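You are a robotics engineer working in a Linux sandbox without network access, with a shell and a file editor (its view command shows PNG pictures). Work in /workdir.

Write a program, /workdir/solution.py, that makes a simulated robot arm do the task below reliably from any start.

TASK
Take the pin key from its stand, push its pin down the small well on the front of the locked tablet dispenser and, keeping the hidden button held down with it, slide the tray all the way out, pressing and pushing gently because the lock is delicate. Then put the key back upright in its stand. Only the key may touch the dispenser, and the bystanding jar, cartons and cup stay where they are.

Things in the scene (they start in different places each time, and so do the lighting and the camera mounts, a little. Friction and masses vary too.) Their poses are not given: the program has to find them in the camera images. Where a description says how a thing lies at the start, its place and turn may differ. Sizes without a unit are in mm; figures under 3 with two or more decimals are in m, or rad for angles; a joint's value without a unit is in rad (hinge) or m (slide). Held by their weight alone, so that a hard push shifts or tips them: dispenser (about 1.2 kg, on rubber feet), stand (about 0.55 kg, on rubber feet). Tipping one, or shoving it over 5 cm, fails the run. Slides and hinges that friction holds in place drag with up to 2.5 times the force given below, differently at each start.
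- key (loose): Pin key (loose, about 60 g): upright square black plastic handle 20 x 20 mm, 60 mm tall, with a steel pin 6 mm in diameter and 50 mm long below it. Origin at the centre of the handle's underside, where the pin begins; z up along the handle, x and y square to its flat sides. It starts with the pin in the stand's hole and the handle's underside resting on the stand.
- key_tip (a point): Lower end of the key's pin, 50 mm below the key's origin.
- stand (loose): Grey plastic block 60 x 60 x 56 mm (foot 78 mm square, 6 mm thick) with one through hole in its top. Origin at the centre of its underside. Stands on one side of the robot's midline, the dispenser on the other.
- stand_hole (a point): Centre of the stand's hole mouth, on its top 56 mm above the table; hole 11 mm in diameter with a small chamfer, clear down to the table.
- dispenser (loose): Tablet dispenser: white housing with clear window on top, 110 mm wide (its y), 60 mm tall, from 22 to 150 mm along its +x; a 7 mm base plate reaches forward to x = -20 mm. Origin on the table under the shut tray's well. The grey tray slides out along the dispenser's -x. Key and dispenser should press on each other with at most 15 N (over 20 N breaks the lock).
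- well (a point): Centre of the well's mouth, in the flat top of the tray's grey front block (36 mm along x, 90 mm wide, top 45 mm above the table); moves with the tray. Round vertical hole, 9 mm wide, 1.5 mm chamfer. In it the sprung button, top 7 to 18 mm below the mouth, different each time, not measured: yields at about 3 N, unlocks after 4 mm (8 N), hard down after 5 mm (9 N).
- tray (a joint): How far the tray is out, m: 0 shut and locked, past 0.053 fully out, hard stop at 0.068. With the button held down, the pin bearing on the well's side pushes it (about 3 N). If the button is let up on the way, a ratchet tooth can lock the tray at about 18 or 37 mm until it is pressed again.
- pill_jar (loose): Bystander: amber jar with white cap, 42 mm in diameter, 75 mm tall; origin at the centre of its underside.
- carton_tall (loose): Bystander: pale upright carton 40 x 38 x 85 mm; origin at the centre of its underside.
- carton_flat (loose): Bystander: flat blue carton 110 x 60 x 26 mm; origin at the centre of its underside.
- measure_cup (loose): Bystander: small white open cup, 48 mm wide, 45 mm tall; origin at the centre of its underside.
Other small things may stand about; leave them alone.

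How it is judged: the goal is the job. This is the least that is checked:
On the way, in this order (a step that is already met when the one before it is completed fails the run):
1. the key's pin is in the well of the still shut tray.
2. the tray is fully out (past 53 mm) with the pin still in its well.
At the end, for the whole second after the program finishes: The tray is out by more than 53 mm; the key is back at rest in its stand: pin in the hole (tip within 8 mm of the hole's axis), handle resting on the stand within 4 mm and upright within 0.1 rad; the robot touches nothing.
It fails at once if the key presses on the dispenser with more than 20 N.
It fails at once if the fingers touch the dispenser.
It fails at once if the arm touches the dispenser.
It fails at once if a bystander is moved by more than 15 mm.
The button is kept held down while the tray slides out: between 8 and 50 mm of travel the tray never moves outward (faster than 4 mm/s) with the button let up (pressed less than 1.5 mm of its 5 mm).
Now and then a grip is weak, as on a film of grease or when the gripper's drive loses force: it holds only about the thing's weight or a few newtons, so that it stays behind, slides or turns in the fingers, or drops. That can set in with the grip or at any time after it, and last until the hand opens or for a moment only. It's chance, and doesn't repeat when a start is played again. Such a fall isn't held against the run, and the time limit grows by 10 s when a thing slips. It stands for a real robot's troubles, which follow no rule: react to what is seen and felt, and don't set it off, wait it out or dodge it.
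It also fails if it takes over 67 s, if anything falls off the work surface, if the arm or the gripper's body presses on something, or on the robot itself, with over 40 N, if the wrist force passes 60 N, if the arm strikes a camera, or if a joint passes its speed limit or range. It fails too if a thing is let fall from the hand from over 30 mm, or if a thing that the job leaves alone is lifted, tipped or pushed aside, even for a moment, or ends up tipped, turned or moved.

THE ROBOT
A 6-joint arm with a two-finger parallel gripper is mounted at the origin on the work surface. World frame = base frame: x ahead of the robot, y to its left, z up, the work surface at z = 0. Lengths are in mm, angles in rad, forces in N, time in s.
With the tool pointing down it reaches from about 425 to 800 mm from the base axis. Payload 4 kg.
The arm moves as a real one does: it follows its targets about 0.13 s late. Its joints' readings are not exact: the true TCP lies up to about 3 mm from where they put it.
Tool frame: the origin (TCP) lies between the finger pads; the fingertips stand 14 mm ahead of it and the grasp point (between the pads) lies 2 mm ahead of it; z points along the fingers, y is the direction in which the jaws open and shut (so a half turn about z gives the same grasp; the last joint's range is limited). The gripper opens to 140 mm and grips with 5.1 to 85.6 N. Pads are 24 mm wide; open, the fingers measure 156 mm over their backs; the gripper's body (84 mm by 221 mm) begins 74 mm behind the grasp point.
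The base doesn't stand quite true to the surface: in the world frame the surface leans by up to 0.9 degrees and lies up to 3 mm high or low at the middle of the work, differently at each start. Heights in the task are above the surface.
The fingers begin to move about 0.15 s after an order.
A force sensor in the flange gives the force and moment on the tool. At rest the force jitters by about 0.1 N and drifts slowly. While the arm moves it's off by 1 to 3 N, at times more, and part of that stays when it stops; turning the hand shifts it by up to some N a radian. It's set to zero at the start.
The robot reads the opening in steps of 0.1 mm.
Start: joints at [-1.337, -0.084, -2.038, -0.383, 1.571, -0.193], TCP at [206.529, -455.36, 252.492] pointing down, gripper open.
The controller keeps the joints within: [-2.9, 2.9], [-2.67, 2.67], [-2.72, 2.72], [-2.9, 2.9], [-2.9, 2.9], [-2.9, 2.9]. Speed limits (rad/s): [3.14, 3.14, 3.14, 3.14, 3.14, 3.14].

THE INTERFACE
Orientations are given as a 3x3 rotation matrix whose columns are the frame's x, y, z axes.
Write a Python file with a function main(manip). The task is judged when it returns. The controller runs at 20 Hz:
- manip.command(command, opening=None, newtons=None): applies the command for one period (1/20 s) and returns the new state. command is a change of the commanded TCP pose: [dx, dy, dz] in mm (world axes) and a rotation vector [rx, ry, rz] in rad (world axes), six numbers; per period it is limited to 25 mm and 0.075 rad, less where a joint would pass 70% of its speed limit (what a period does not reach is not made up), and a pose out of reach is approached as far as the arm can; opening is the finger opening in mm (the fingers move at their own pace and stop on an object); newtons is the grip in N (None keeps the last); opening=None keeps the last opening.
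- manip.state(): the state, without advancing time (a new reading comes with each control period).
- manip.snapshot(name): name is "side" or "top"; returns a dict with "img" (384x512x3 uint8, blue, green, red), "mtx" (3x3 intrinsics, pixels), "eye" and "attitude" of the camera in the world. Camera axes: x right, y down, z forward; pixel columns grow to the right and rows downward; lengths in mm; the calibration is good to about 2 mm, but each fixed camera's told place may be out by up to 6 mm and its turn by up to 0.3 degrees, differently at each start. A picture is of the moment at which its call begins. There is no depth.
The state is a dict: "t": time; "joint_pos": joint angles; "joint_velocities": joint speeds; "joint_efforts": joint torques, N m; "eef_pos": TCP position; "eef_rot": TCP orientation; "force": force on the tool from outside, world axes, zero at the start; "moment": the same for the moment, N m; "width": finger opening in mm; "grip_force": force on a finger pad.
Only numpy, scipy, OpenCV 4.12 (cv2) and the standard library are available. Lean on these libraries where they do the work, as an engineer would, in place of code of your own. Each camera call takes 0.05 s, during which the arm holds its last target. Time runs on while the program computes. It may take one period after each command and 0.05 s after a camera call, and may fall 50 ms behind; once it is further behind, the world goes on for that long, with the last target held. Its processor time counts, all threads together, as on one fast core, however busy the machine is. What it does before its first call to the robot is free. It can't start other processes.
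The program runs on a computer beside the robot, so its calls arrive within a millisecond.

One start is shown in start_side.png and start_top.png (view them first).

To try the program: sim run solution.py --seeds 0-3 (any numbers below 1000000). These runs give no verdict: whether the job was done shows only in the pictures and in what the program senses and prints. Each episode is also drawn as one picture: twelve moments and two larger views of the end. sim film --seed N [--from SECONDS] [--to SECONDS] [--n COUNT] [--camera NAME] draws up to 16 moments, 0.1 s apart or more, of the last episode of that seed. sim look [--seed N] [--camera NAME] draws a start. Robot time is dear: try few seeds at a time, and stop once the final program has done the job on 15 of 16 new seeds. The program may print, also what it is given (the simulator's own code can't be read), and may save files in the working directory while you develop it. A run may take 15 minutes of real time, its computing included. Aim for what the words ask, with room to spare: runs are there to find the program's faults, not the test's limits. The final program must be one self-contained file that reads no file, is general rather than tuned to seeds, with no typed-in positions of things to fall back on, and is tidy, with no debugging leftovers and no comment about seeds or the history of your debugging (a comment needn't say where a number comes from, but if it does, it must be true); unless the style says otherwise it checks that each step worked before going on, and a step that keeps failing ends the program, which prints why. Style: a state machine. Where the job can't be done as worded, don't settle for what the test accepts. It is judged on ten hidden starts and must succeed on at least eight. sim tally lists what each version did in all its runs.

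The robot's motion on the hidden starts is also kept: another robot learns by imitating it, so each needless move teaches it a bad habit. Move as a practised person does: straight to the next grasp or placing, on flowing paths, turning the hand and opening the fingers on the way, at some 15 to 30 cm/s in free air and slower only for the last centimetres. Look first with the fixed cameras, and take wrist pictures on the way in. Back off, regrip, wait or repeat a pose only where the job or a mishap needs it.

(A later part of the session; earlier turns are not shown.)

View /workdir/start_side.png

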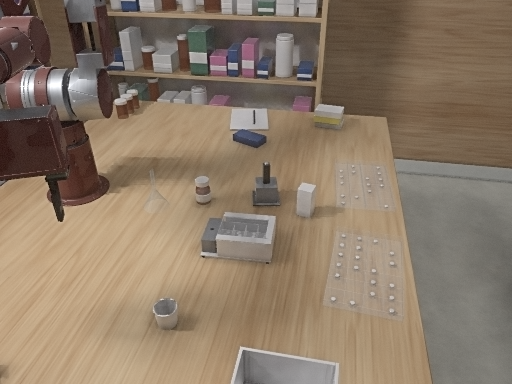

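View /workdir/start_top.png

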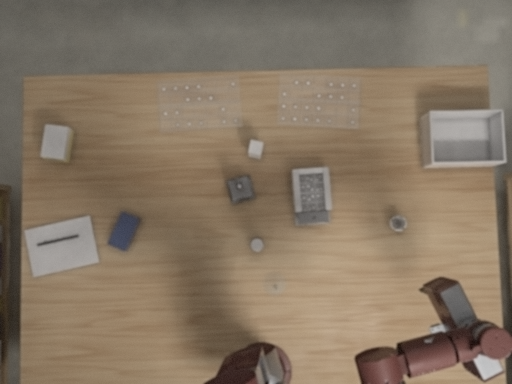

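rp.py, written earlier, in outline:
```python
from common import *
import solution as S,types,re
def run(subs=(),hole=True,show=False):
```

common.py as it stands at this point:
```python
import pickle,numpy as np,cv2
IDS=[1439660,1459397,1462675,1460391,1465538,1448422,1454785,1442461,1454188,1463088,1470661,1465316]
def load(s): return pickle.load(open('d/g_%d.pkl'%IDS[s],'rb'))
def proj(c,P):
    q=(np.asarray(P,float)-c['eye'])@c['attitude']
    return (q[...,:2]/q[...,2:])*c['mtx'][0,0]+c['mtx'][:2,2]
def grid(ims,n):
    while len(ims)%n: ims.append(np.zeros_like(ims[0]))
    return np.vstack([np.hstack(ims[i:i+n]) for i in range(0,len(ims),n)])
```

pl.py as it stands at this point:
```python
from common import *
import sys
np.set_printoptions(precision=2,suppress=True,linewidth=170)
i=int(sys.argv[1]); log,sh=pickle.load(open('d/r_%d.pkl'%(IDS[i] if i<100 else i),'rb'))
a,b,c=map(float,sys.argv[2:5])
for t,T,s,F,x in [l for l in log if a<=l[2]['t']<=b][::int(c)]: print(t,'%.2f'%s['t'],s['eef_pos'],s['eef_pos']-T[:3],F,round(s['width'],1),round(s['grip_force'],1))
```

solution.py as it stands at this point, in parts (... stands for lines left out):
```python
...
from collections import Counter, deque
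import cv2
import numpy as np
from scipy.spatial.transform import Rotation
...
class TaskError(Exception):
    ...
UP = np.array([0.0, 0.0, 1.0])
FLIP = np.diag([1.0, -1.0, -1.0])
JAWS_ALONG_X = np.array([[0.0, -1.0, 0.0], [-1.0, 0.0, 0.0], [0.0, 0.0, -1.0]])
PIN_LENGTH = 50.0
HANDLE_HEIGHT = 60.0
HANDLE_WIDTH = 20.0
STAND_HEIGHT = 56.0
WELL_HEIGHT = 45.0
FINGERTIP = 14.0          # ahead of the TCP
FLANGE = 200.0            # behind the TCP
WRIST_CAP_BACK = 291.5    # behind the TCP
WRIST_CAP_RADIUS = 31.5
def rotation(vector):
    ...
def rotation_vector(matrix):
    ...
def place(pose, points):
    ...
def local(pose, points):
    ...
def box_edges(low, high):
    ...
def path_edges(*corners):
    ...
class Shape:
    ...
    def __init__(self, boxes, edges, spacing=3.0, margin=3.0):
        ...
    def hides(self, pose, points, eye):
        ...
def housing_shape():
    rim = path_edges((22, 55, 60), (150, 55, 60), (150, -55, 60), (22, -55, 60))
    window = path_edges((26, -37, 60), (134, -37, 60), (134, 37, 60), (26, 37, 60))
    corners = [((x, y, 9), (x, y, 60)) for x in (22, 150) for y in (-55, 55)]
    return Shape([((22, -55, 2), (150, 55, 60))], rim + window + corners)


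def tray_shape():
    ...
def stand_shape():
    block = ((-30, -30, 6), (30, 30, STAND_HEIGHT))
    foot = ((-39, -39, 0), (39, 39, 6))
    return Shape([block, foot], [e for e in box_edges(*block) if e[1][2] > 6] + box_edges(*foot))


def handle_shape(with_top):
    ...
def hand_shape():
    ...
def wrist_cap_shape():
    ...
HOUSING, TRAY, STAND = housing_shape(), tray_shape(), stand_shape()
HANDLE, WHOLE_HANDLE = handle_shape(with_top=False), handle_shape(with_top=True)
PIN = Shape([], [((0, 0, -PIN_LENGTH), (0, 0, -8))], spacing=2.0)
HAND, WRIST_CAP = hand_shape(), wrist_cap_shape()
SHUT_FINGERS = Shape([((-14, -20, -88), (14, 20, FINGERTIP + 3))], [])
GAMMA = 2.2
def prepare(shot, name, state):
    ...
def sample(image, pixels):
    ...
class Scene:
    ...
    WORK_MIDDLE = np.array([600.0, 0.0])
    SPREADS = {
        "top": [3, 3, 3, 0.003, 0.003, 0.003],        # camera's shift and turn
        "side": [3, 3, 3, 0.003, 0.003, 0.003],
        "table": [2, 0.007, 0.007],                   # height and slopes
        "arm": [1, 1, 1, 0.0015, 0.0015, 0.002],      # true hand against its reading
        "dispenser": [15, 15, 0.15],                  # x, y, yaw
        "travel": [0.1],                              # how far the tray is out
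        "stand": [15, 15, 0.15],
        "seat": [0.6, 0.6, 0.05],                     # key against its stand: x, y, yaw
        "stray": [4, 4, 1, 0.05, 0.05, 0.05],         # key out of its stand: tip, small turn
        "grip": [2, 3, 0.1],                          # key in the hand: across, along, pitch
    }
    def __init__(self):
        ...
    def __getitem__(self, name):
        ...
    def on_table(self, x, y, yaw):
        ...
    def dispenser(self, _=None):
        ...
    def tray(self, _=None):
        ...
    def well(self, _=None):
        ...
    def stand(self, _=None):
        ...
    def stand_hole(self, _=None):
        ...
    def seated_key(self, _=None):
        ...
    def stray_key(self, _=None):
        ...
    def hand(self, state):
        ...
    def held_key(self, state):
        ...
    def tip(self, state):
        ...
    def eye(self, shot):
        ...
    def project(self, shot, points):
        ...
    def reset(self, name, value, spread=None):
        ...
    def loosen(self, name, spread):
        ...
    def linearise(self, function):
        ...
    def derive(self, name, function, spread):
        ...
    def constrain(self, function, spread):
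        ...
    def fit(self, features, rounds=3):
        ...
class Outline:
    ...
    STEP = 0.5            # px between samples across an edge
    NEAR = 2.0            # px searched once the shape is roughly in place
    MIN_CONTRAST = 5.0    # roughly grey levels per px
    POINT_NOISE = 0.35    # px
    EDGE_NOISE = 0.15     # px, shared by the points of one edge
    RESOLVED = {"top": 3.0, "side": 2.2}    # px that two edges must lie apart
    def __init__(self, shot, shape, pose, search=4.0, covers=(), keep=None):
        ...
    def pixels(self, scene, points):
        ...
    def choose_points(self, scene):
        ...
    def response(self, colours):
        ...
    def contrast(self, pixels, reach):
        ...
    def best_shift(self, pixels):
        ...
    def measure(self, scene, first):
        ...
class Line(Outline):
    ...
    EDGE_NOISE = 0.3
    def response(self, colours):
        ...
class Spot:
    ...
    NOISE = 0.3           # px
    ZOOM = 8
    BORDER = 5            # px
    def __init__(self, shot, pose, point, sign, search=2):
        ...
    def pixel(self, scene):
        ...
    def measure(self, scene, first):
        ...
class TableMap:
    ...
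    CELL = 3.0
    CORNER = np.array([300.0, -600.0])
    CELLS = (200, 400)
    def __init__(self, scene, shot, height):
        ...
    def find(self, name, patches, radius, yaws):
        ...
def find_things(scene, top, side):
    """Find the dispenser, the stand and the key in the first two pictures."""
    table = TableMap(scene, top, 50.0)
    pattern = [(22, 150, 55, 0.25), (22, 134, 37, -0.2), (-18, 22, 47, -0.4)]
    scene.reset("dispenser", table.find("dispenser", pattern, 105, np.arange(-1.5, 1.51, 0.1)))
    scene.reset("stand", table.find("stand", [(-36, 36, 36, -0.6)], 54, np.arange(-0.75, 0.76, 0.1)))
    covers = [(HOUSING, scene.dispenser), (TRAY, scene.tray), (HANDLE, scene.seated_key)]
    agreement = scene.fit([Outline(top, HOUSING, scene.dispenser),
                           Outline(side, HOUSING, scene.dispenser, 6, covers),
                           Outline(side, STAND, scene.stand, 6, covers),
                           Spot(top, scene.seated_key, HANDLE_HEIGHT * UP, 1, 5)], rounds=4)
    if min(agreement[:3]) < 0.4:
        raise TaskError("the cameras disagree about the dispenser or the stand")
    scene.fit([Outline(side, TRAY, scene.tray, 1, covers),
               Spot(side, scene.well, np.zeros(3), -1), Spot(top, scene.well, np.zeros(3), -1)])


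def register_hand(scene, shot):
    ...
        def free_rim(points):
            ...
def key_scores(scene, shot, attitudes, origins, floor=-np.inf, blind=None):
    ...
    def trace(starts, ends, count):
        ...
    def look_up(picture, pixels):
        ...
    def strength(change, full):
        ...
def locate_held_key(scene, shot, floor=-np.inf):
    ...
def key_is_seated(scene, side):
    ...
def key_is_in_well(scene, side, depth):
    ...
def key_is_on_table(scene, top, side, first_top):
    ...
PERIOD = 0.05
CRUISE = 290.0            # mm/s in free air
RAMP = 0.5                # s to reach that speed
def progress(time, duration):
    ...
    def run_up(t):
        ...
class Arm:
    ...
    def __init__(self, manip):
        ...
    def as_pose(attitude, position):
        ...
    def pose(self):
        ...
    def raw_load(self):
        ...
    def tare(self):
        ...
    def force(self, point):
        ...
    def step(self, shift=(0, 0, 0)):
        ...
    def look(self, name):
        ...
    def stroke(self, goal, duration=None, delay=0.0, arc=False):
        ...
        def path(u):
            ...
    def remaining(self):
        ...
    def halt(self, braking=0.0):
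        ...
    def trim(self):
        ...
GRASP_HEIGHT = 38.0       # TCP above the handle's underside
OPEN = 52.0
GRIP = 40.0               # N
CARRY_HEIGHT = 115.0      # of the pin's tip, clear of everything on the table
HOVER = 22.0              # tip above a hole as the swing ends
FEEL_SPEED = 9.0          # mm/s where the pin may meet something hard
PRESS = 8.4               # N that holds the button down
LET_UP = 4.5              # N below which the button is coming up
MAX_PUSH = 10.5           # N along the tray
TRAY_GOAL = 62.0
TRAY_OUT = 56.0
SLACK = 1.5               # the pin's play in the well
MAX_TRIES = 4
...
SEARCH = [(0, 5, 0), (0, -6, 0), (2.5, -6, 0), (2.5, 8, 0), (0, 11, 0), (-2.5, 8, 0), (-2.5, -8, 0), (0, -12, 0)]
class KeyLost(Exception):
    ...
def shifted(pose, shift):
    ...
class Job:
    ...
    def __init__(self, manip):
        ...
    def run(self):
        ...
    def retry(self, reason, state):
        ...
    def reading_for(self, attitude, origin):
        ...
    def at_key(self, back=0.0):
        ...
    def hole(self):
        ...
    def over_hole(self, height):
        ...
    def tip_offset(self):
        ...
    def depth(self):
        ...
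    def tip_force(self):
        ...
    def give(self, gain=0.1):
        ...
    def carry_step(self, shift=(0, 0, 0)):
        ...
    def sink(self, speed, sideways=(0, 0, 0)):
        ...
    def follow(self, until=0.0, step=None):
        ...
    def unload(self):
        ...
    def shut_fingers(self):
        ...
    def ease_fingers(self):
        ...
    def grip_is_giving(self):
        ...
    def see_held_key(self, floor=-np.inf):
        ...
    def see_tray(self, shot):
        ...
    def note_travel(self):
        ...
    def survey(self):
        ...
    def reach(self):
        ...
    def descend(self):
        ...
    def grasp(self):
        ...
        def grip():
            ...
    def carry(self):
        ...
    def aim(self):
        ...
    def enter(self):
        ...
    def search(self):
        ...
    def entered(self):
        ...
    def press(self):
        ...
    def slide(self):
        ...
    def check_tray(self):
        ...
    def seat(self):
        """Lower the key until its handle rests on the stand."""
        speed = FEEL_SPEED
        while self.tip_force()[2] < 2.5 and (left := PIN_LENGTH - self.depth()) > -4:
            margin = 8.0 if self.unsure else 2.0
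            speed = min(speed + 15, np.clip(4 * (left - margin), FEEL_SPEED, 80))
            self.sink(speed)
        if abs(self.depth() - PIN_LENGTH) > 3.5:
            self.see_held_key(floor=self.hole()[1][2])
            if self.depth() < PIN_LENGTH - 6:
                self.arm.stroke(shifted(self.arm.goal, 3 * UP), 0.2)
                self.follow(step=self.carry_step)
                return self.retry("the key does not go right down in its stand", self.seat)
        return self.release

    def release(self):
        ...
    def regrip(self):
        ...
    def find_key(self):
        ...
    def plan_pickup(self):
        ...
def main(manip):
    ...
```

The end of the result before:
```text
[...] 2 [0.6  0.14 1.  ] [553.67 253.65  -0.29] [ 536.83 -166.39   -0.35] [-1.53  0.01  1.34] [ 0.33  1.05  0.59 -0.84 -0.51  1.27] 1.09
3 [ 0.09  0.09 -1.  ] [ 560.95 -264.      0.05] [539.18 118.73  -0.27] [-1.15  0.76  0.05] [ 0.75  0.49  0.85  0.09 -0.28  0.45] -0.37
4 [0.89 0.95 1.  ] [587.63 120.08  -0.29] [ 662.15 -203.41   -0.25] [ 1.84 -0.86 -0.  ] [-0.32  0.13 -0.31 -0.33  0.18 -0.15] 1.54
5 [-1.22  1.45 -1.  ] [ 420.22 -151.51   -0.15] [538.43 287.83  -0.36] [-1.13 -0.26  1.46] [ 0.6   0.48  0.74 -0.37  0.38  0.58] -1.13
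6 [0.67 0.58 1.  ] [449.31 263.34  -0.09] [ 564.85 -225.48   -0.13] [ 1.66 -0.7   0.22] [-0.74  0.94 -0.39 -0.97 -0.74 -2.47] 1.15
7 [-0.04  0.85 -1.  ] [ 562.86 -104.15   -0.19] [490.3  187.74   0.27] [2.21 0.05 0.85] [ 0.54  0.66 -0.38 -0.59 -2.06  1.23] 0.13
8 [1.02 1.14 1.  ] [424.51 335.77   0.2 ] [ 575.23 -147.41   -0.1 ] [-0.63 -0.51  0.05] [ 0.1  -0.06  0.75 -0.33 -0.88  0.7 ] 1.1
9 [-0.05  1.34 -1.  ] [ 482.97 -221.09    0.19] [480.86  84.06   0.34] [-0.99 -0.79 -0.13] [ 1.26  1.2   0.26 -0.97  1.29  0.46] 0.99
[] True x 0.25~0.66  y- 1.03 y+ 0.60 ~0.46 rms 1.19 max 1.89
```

```bash
cd /workdir; python3 - <<'E'
exec(open('ed.py').read())
rep('''        while self.tip_force()[2] < 2.5 and (left := PIN_LENGTH - self.depth()) > -4:
            margin = 8.0 if self.unsure else 2.0
            speed = min(speed + 15, np.clip(4 * (left - margin), FEEL_SPEED, 80))
            self.sink(speed)
''','''        margin = 5.0 if self.unsure else 1.0
        while self.tip_force()[2] < 2.0 and (left := PIN_LENGTH - self.depth()) > -4:
            speed = min(speed + 15, np.clip(3.5 * (left - margin), 5, 80))
            self.sink(speed)
        self.unload()
''')
rep('''                self.arm.stroke(shifted(self.arm.goal, 3 * UP), 0.2)
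''','''                self.arm.stroke(shifted(self.arm.goal, 3 * UP), 0.3)
''')
save()
E
export OMP_NUM_THREADS=1 OPENBLAS_NUM_THREADS=1; python3 -c "
from rp import *
run()
run([('(30, 30, STAND_HEIGHT))','(30, 30, 56.6))')])
run([(', 60), (150',', 59.6), (150'),(', 60), (22',', 59.6), (22'),(', 60), (134',', 59.6), (134'),(', 60), (26',', 59.6), (26'),('55, 60))','55, 59.6))'),('37, 60))','37, 59.6))')])
run([('Spot(side, scene.well, np.zeros(3), -1), ','')])
run([('scene.seated_key, HANDLE_HEIGHT * UP, 1, 5','scene.seated_key, (0,1,62), 1, 5')])
run([('scene.seated_key, HANDLE_HEIGHT * UP, 1, 5','scene.seated_key, (0,0,62), 1, 5')])
"; cat solution.py devtail.py > dev.py; sim run dev.py --seeds 10-17 | grep -v drawn
```

```text
[] True x 0.25~0.66  y- 1.03 y+ 0.60 ~0.46 rms 1.19 max 1.89
['(30, 30, 56.6))'] True x 0.25~0.67  y- 1.18 y+ 0.54 ~0.52 rms 1.28 max 1.93
[', 59.6), (150', ', 59.6), (22', ', 59.6), (134', ', 59.6), (26', '55, 59.6))', '37, 59.6))'] True x 0.28~0.67  y- 1.24 y+ 0.61 ~0.52 rms 1.32 max 1.96
[''] True x 0.26~0.67  y- 1.01 y+ 0.61 ~0.47 rms 1.20 max 1.88
['scene.seated_key, (0,1,62), 1, 5'] True x 0.23~0.66  y- 0.48 y+ 0.23 ~0.45 rms 0.91 max 1.50
['scene.seated_key, (0,0,62), 1, 5'] True x 0.28~0.68  y- 1.12 y+ 0.76 ~0.46 rms 1.29 max 1.76
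seed 10: ran (21.1 s, 0.15 s of it while the program computed)
  peaks (forces smoothed over 0.04 s; joint_speed as a share of its limit): {'wrist_N': 10.82, 'joint_speed': 0.25}
  printed:
    1470661 survey@0.0 reach@0.1 descend@1.7 grasp@2.6 carry@3.0 aim@6.0 enter@6.5[-0.22 37.53 -0.23] press@7.4 slide@9.2 d=19.2 check_tray@13.0 
      >>the tray is 63 mm out
     carry@13.2 aim@16.1 enter@16.6[-0.35 37.85 -0.43] seat@17.6 release@18.8 d=50.1 DONE enter:lat0.3,z-1.7..0.3 press:lat1.5,z-0.9..8.3 slide:lat5.3,z6.7..10.4 seat:lat0.7,z-1.2..1.1
seed 11: ran (19.24 s, 0.14 s of it while the program computed)
  peaks (forces smoothed over 0.04 s; joint_speed as a share of its limit): {'wrist_N': 10.86, 'joint_speed': 0.35}
  printed:
    1465316 survey@0.0 reach@0.1 descend@2.1 grasp@3.0 carry@3.4 aim@5.5 enter@6.0[ 1.19 37.94  0.07] press@7.0 slide@8.2 d=13.8 check_tray@12.0 
      >>the tray is 63 mm out
     carry@12.1 aim@14.2 enter@14.7[ 0.92 38.34  0.16] seat@15.8 release@16.9 d=50.1 DONE enter:lat0.1,z-1.5..0.2 press:lat1.2,z-0.5..8.0 slide:lat4.9,z6.9..11.2 seat:lat0.1,z-1.1..0.2
seed 12: ran (20.64 s, 0.14 s of it while the program computed)
  peaks (forces smoothed over 0.04 s; joint_speed as a share of its limit): {'wrist_N': 10.99, 'joint_speed': 0.3}
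  printed:
    1451432 survey@0.0 reach@0.1 descend@3.1 grasp@4.0 carry@4.4 aim@6.7 enter@7.2[ 1.16 39.    0.29] press@8.1 slide@9.3 d=15.4 check_tray@13.1 
      >>the tray is 61 mm out
     carry@13.2 aim@15.5 enter@16.0[ 1.02 39.18  0.26] seat@17.1 release@18.3 d=50.3 DONE enter:lat0.3,z-1.7..0.3 press:lat1.3,z-1.2..7.9 slide:lat6.7,z5.9..10.9 seat:lat1.2,z-1.2..1.4
seed 13: ran (20.79 s, 0.14 s of it while the program computed)
  peaks (forces smoothed over 0.04 s; joint_speed as a share of its limit): {'wrist_N': 11.31, 'joint_speed': 0.25}
  printed:
    1465629 survey@0.0 reach@0.1 descend@3.5 grasp@4.4 carry@4.8 aim@7.1 enter@7.6[ 1.09 39.29  0.01] press@8.5 slide@9.6 d=13.2 check_tray@13.2 
      >>the tray is 62 mm out
     carry@13.4 aim@15.7 enter@16.2[ 0.8  39.36 -0.04] seat@17.3 release@18.5 d=50.0 DONE enter:lat0.2,z-1.6..0.4 press:lat1.4,z-1.0..7.9 slide:lat5.6,z6.5..11.3 seat:lat0.2,z-1.0..0.4
seed 14: ran (23.99 s, 0.14 s of it while the program computed)
  peaks (forces smoothed over 0.04 s; joint_speed as a share of its limit): {'wrist_N': 35.37, 'joint_speed': 0.21}
  printed:
    1454873 survey@0.0 reach@0.1 descend@3.6 grasp@4.5 carry@4.9 aim@7.8 
      >>the key has moved in the fingers
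     enter@8.3[-0.65 48.92  4.22] press@9.8 slide@10.9 d=12.7 check_tray@14.8 
      >>the tray is 61 mm out
     carry@14.9 aim@17.9 enter@18.4[-0.65 48.91  4.14] seat@20.1 
      >>the key does not go right down in its stand
     seat@20.7 
      >>the key does not go right down in its stand
     seat@21.4 
      >>the key does not go right down in its stand
     seat@22.0 STOPPED the key does not go right down in its stand (4 times) enter:lat0.2,z-1.1..0.4 press:lat1.2,z-0.9..8.2 slide:lat5.4,z7.3..11.4 seat:lat17.6,z-1.0..35.1
seed 15: ran (24.24 s, 0.14 s of it while the program computed)
  peaks (forces smoothed over 0.04 s; joint_speed as a share of its limit): {'wrist_N': 10.68, 'joint_speed': 0.33}
  printed:
    1460611 survey@0.0 reach@0.1 descend@1.8 grasp@2.7 carry@3.1 aim@5.8 
      >>the key has moved in the fingers
     enter@6.3[-0.42 35.41  4.19] search@7.1 press@9.9 slide@11.7 d=17.6 check_tray@15.5 
      >>the tray is 63 mm out
     carry@15.6 aim@18.4 enter@18.9[-1.38 35.4   2.93] seat@20.6 release@21.9 d=47.2 DONE enter:lat0.9,z-1.9..1.7 press:lat1.7,z-1.3..7.9 slide:lat5.1,z6.8..10.3 seat:lat1.2,z-1.5..1.5
seed 16: ran (22.24 s, 0.14 s of it while the program computed)
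  peaks (forces smoothed over 0.04 s; joint_speed as a share of its limit): {'wrist_N': 9.97, 'joint_speed': 0.29}
  printed:
    1463364 survey@0.0 reach@0.1 descend@3.6 grasp@4.5 carry@4.9 aim@7.6 enter@8.1[ 0.38 38.85 -0.18] press@8.8 slide@10.5 d=18.4 check_tray@14.1 
      >>the tray is 62 mm out
     carry@14.3 aim@17.0 enter@17.5[ 0.07 39.03 -0.16] seat@18.7 release@19.9 d=50.1 DONE enter:lat0.2,z-1.9..0.5 press:lat1.1,z-0.4..8.4 slide:lat4.7,z6.9..11.1 seat:lat0.7,z-1.6..0.8
seed 17: ran (20.99 s, 0.14 s of it while the program computed)
  peaks (forces smoothed over 0.04 s; joint_speed as a share of its limit): {'wrist_N': 11.29, 'joint_speed': 0.25}
  printed:
    1449178 survey@0.0 reach@0.1 descend@1.9 grasp@2.8 carry@3.2 aim@6.0 enter@6.5[ 1.07 36.53 -0.33] press@7.4 slide@9.3 d=22.0 check_tray@13.1 
      >>the tray is 61 mm out
     carry@13.2 aim@15.9 enter@16.4[ 0.83 36.67 -0.46] seat@17.5 release@18.7 d=50.1 DONE enter:lat0.1,z-1.7..0.1 press:lat1.3,z-1.0..8.3 slide:lat5.8,z6.7..11.7 seat:lat0.1,z-1.7..0.4
8 run
```

```bash
cd /workdir; cat > v6.py <<'E'
from common import *
import solution as S,sys
np.set_printoptions(precision=2,suppress=True,linewidth=190)
ks=S.key_scores
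def spy(*a,**k):
    r=ks(*a,**k); spy.r=r.copy(); return r
S.key_scores=spy
ims=[]
for sd in sys.argv[1:]:
  log,sh=pickle.load(open('d/r_%s.pkl'%sd,'rb'))
  p=None
  for l in log:
    g=round(l[2]['grip_force'])
    if g!=p: print(l[0],round(l[2]['t'],2),g,round(l[2]['width'],1),end=' | ')
    p=g
  print()
  for j,(tag,n,s,k,x,cov) in enumerate(sh):
    if n!='side' or tag not in ('aim','seat','regrip','check_tray'): continue
    sc=S.Scene(); sc.x=x.copy(); sc.cov=cov.copy(); p=S.prepare(k,n,s)
    S.register_hand(sc,p); pts=np.vstack([S.HANDLE.points[::2],S.PIN.points[::4],[[0,0,-50]]]); r=30
    p0=sc.held_key(s); g0=sc['grip']; ok=S.locate_held_key(sc,p,{'aim':-1e9,'seat':sc.stand_hole()[1][2]}.get(tag,sc.well()[1][2])); p1=sc.held_key(s)
    print(sd,tag,s['t'],ok,g0,sc['grip']); R=spy.r.reshape(21,32)
    for t in (9,10,11): print('   ',R[t,6:24].round().astype(int))
    c=np.rint(sc.project(p,S.place(p0,(0,0,-12)))); K=480
    im=cv2.resize(cv2.getRectSubPix(np.clip(255*(k['img']/220)**0.7,0,255).astype(np.uint8),(2*r,2*r),tuple(c-.5)),(K,K),interpolation=cv2.INTER_CUBIC)
    for pose,col in ((p1,(0,0,255)),(p0,(0,255,0))):
      for q in sc.project(p,S.place(pose,pts)): cv2.circle(im,tuple(np.rint((q-c+r+.5)*K/2/r-.5).astype(int)),1,col,-1)
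    ims.append(im)
cv2.imwrite('pics/o.png',grid(ims[:12],4))
E
python3 v6.py 1454873 1460611; python3 pl.py 1454873 20 22 2
```

View /workdir/pics/o.png

```text
reach 0.29 0 140.5 | grasp 4.84 39 19.9 | slide 12.29 40 19.8 | seat 20.44 41 20.2 | seat 20.49 42 20.2 | seat 20.54 41 20.2 | seat 20.59 40 20.0 | seat 21.09 42 20.4 | seat 21.14 43 20.5 | seat 21.19 42 20.4 | seat 21.24 41 20.2 | seat 21.29 40 20.0 | seat 21.34 39 20.0 | seat 21.64 40 20.1 | seat 21.74 42 20.5 | seat 21.79 43 20.6 | seat 21.84 42 20.6 | seat 21.89 40 20.3 | seat 21.94 39 20.1 | seat 22.29 40 20.2 | seat 22.39 43 20.7 | seat 22.49 42 20.7 | seat 22.54 40 20.5 | seat 22.59 39 20.3 | 
1454873 aim 7.8417 True [-0.57 37.84 -0.  ] [-0.65 48.92  0.04]
    [ 0  0  1  3  4  6  7  9 11 13 14 15 18 26 31 32 29 16]
    [ 1  1  2  4  6  8  9 11 13 15 16 18 25 33 34 34 19 18]
    [ 1  1  3  5  7  9 11 13 15 16 17 22 31 34 35 24 19 16]
1454873 check_tray 14.7917 False [-0.71 48.71  0.04] [-0.71 48.71  0.04]
    [ 6  7  9 10 11 12 16 22 26 26 20 12  9  7  5  4  2  2]
    [ 7  8 10 11 12 14 21 26 27 24 15 12 10  8  6  5  4  3]
    [ 7  9 10 11 12 18 24 27 25 18 13 11  9  7  6  5  4  3]
1454873 aim 17.9417 False [-0.65 48.91  0.04] [-0.65 48.91  0.04]
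    [11 12 13 13 16 18 24 24 22 17 12  9  8  8  6  6  5  3]
    [11 12 13 14 16 21 24 24 20 14 11  9  8  6  7  5  5  4]
    [11 12 13 13 17 22 24 23 20 13 10  8  8  7  7  5  4  4]
1454873 seat 20.3417 False [-0.78 48.83  0.04] [-0.78 48.83  0.04]
    [ 7  8  8  9 10 11 13 16 16 14 11 10  9  8  7  6  5  5]
    [ 8  8  8  9 10 12 15 17 16 13 11 10  9  8  7  6  6  5]
    [ 8  8  9 10 11 13 16 17 16 13 11 10  9  8  7  6  5  5]
1454873 seat 20.9917 False [-0.83 48.73  0.04] [-0.83 48.73  0.04]
    [ 8  9  9 10 11 13 14 16 16 14 11 10  8  7  6  6  5  4]
    [ 9  9  9 11 12 13 15 17 16 13 11  9  8  7  6  5  5  4]
    [ 9  9 10 11 12 14 16 17 16 13 10  9  8  7  6  5  5  4]
1454873 seat 21.6417 False [-0.86 48.68  0.04] [-0.86 48.68  0.04]
    [ 6  6  6  7  8 10 12 14 13 11  8  7  6  6  5  4  4  4]
    [ 6  6  6  8  9 11 13 14 12 10  8  7  6  6  5  4  4  4]
    [ 5  5  6  8  9 11 13 14 12  9  7  7  6  5  5  4  4  3]
1454873 seat 22.2917 False [-0.92 48.58  0.04] [-0.92 48.58  0.04]
    [ 5  5  5  6  7  9 11 14 14 12  9  7  6  5  4  4  3  3]
    [ 5  5  5  6  7 10 12 14 13 10  7  6  5  4  4  3  3  2]
    [ 4  4  4  5  7 10 12 13 12  9  6  5  4  4  3  2  2  2]
reach 0.29 0 140.5 | grasp 3.04 40 19.8 | release 22.14 0 24.7 | 
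1460611 aim 5.8417 True [-0.08 38.05 -0.  ] [-0.42 35.41  0.04]
    [-1 -1 -1  0  3  7 10 11  7  2 -2 -4 -5 -6 -6 -7 -7 -8]
    [ 2  1  2  3  6 11 14 14 10  5  1 -1 -3 -3 -4 -5 -5 -6]
    [ 6  6  6  7 11 16 18 19 14  9  5  4  2  1  0 -1 -1 -2]
1460611 check_tray 15.4917 False [-1.33 35.4   0.03] [-1.33 35.4   0.03]
    [ 5  4  3  5  6  7  9 11 14 15 12  7  3  1  0 -1 -2 -2]
    [ 5  4  4  5  6  8 11 13 16 17 12  7  3  2  0  0 -1 -1]
    [ 5  4  4  5  6  8 12 15 18 17 12  7  4  2  1  1  0  0]
1460611 aim 18.4417 False [-1.38 35.4   0.03] [-1.38 35.4   0.03]
    [ 0  0  0 -2 -2 -1  1  5 10 15 13  4 -3 -5 -6 -7 -7 -8]
    [ 0  0 -1 -3 -2 -1  2  7 13 15  9 -2 -6 -7 -8 -8 -9 -9]
    [  1   0  -1  -3  -2  -1   3   8  12  11   3  -5  -8  -9 -11 -11 -12 -12]
enter 20.04 [544.97 241.67 157.43] [0.53 0.73 1.69] [-0.01 -0.02 -0.06] 19.8 39.8
seat 20.14 [544.97 241.67 156.53] [ 0.01 -0.03  1.78] [-0.   -0.02 -0.09] 19.8 39.8
seat 20.24 [545.29 241.78 155.26] [0.34 0.02 5.16] [-0.03  0.02 -0.13] 19.8 39.8
seat 20.34 [546.02 241.98 152.12] [1.08 0.12 9.47] [-0.03  0.07 -0.41] 19.9 40.0
seat 20.49 [549.13 243.05 150.57] [3.65 1.12 3.1 ] [-13.2   -4.68  30.03] 20.2 41.8
seat 20.59 [547.86 242.75 150.65] [ 1.83  0.76 -2.98] [-12.67  -4.47  28.97] 20.0 40.2
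seat 20.69 [546.15 242.16 151.83] [ 0.13  0.18 -3.2 ] [-1.22 -0.63  5.31] 19.9 39.6
seat 20.79 [545.36 242.11 152.95] [-0.61  0.13 -0.97] [-0.82 -0.3  -0.11] 19.9 39.6
seat 20.89 [545.55 242.09 153.12] [-0.42  0.04  3.85] [ 0.01  0.04 -0.26] 19.9 39.6
seat 20.99 [547.23 242.62 152.04] [ 1.34  0.48 10.22] [-1.02 -0.2   1.79] 20.0 40.2
seat 21.14 [550.36 243.54 150.43] [3.8  1.16 3.41] [-14.52  -4.93  33.41] 20.5 42.5
seat 21.24 [549.06 243.26 150.56] [ 1.83  0.65 -2.98] [-13.8   -4.63  30.18] 20.2 40.5
seat 21.34 [547.24 242.68 151.74] [ 0.01  0.07 -3.21] [-3.04 -1.02  6.23] 20.0 39.3
seat 21.44 [546.74 242.62 153.06] [-0.48 -0.01 -0.78] [-0.42  0.01 -0.26] 20.0 39.3
seat 21.54 [546.98 242.57 153.27] [-0.23 -0.12  4.08] [-0.04  0.06 -0.38] 20.0 39.3
seat 21.64 [548.58 243.17 152.  ] [ 1.38  0.37 10.26] [-0.19  0.03 -0.34] 20.1 40.0
seat 21.79 [551.72 244.28 150.46] [3.84 1.3  3.51] [-14.11  -4.81  29.96] 20.6 42.7
seat 21.89 [550.43 243.95 150.6 ] [ 1.86  0.78 -2.89] [-13.69  -4.73  30.36] 20.3 40.5
seat 21.99 [548.59 243.33 151.76] [ 0.01  0.16 -3.15] [-3.33 -1.24  6.17] 20.0 39.0
```

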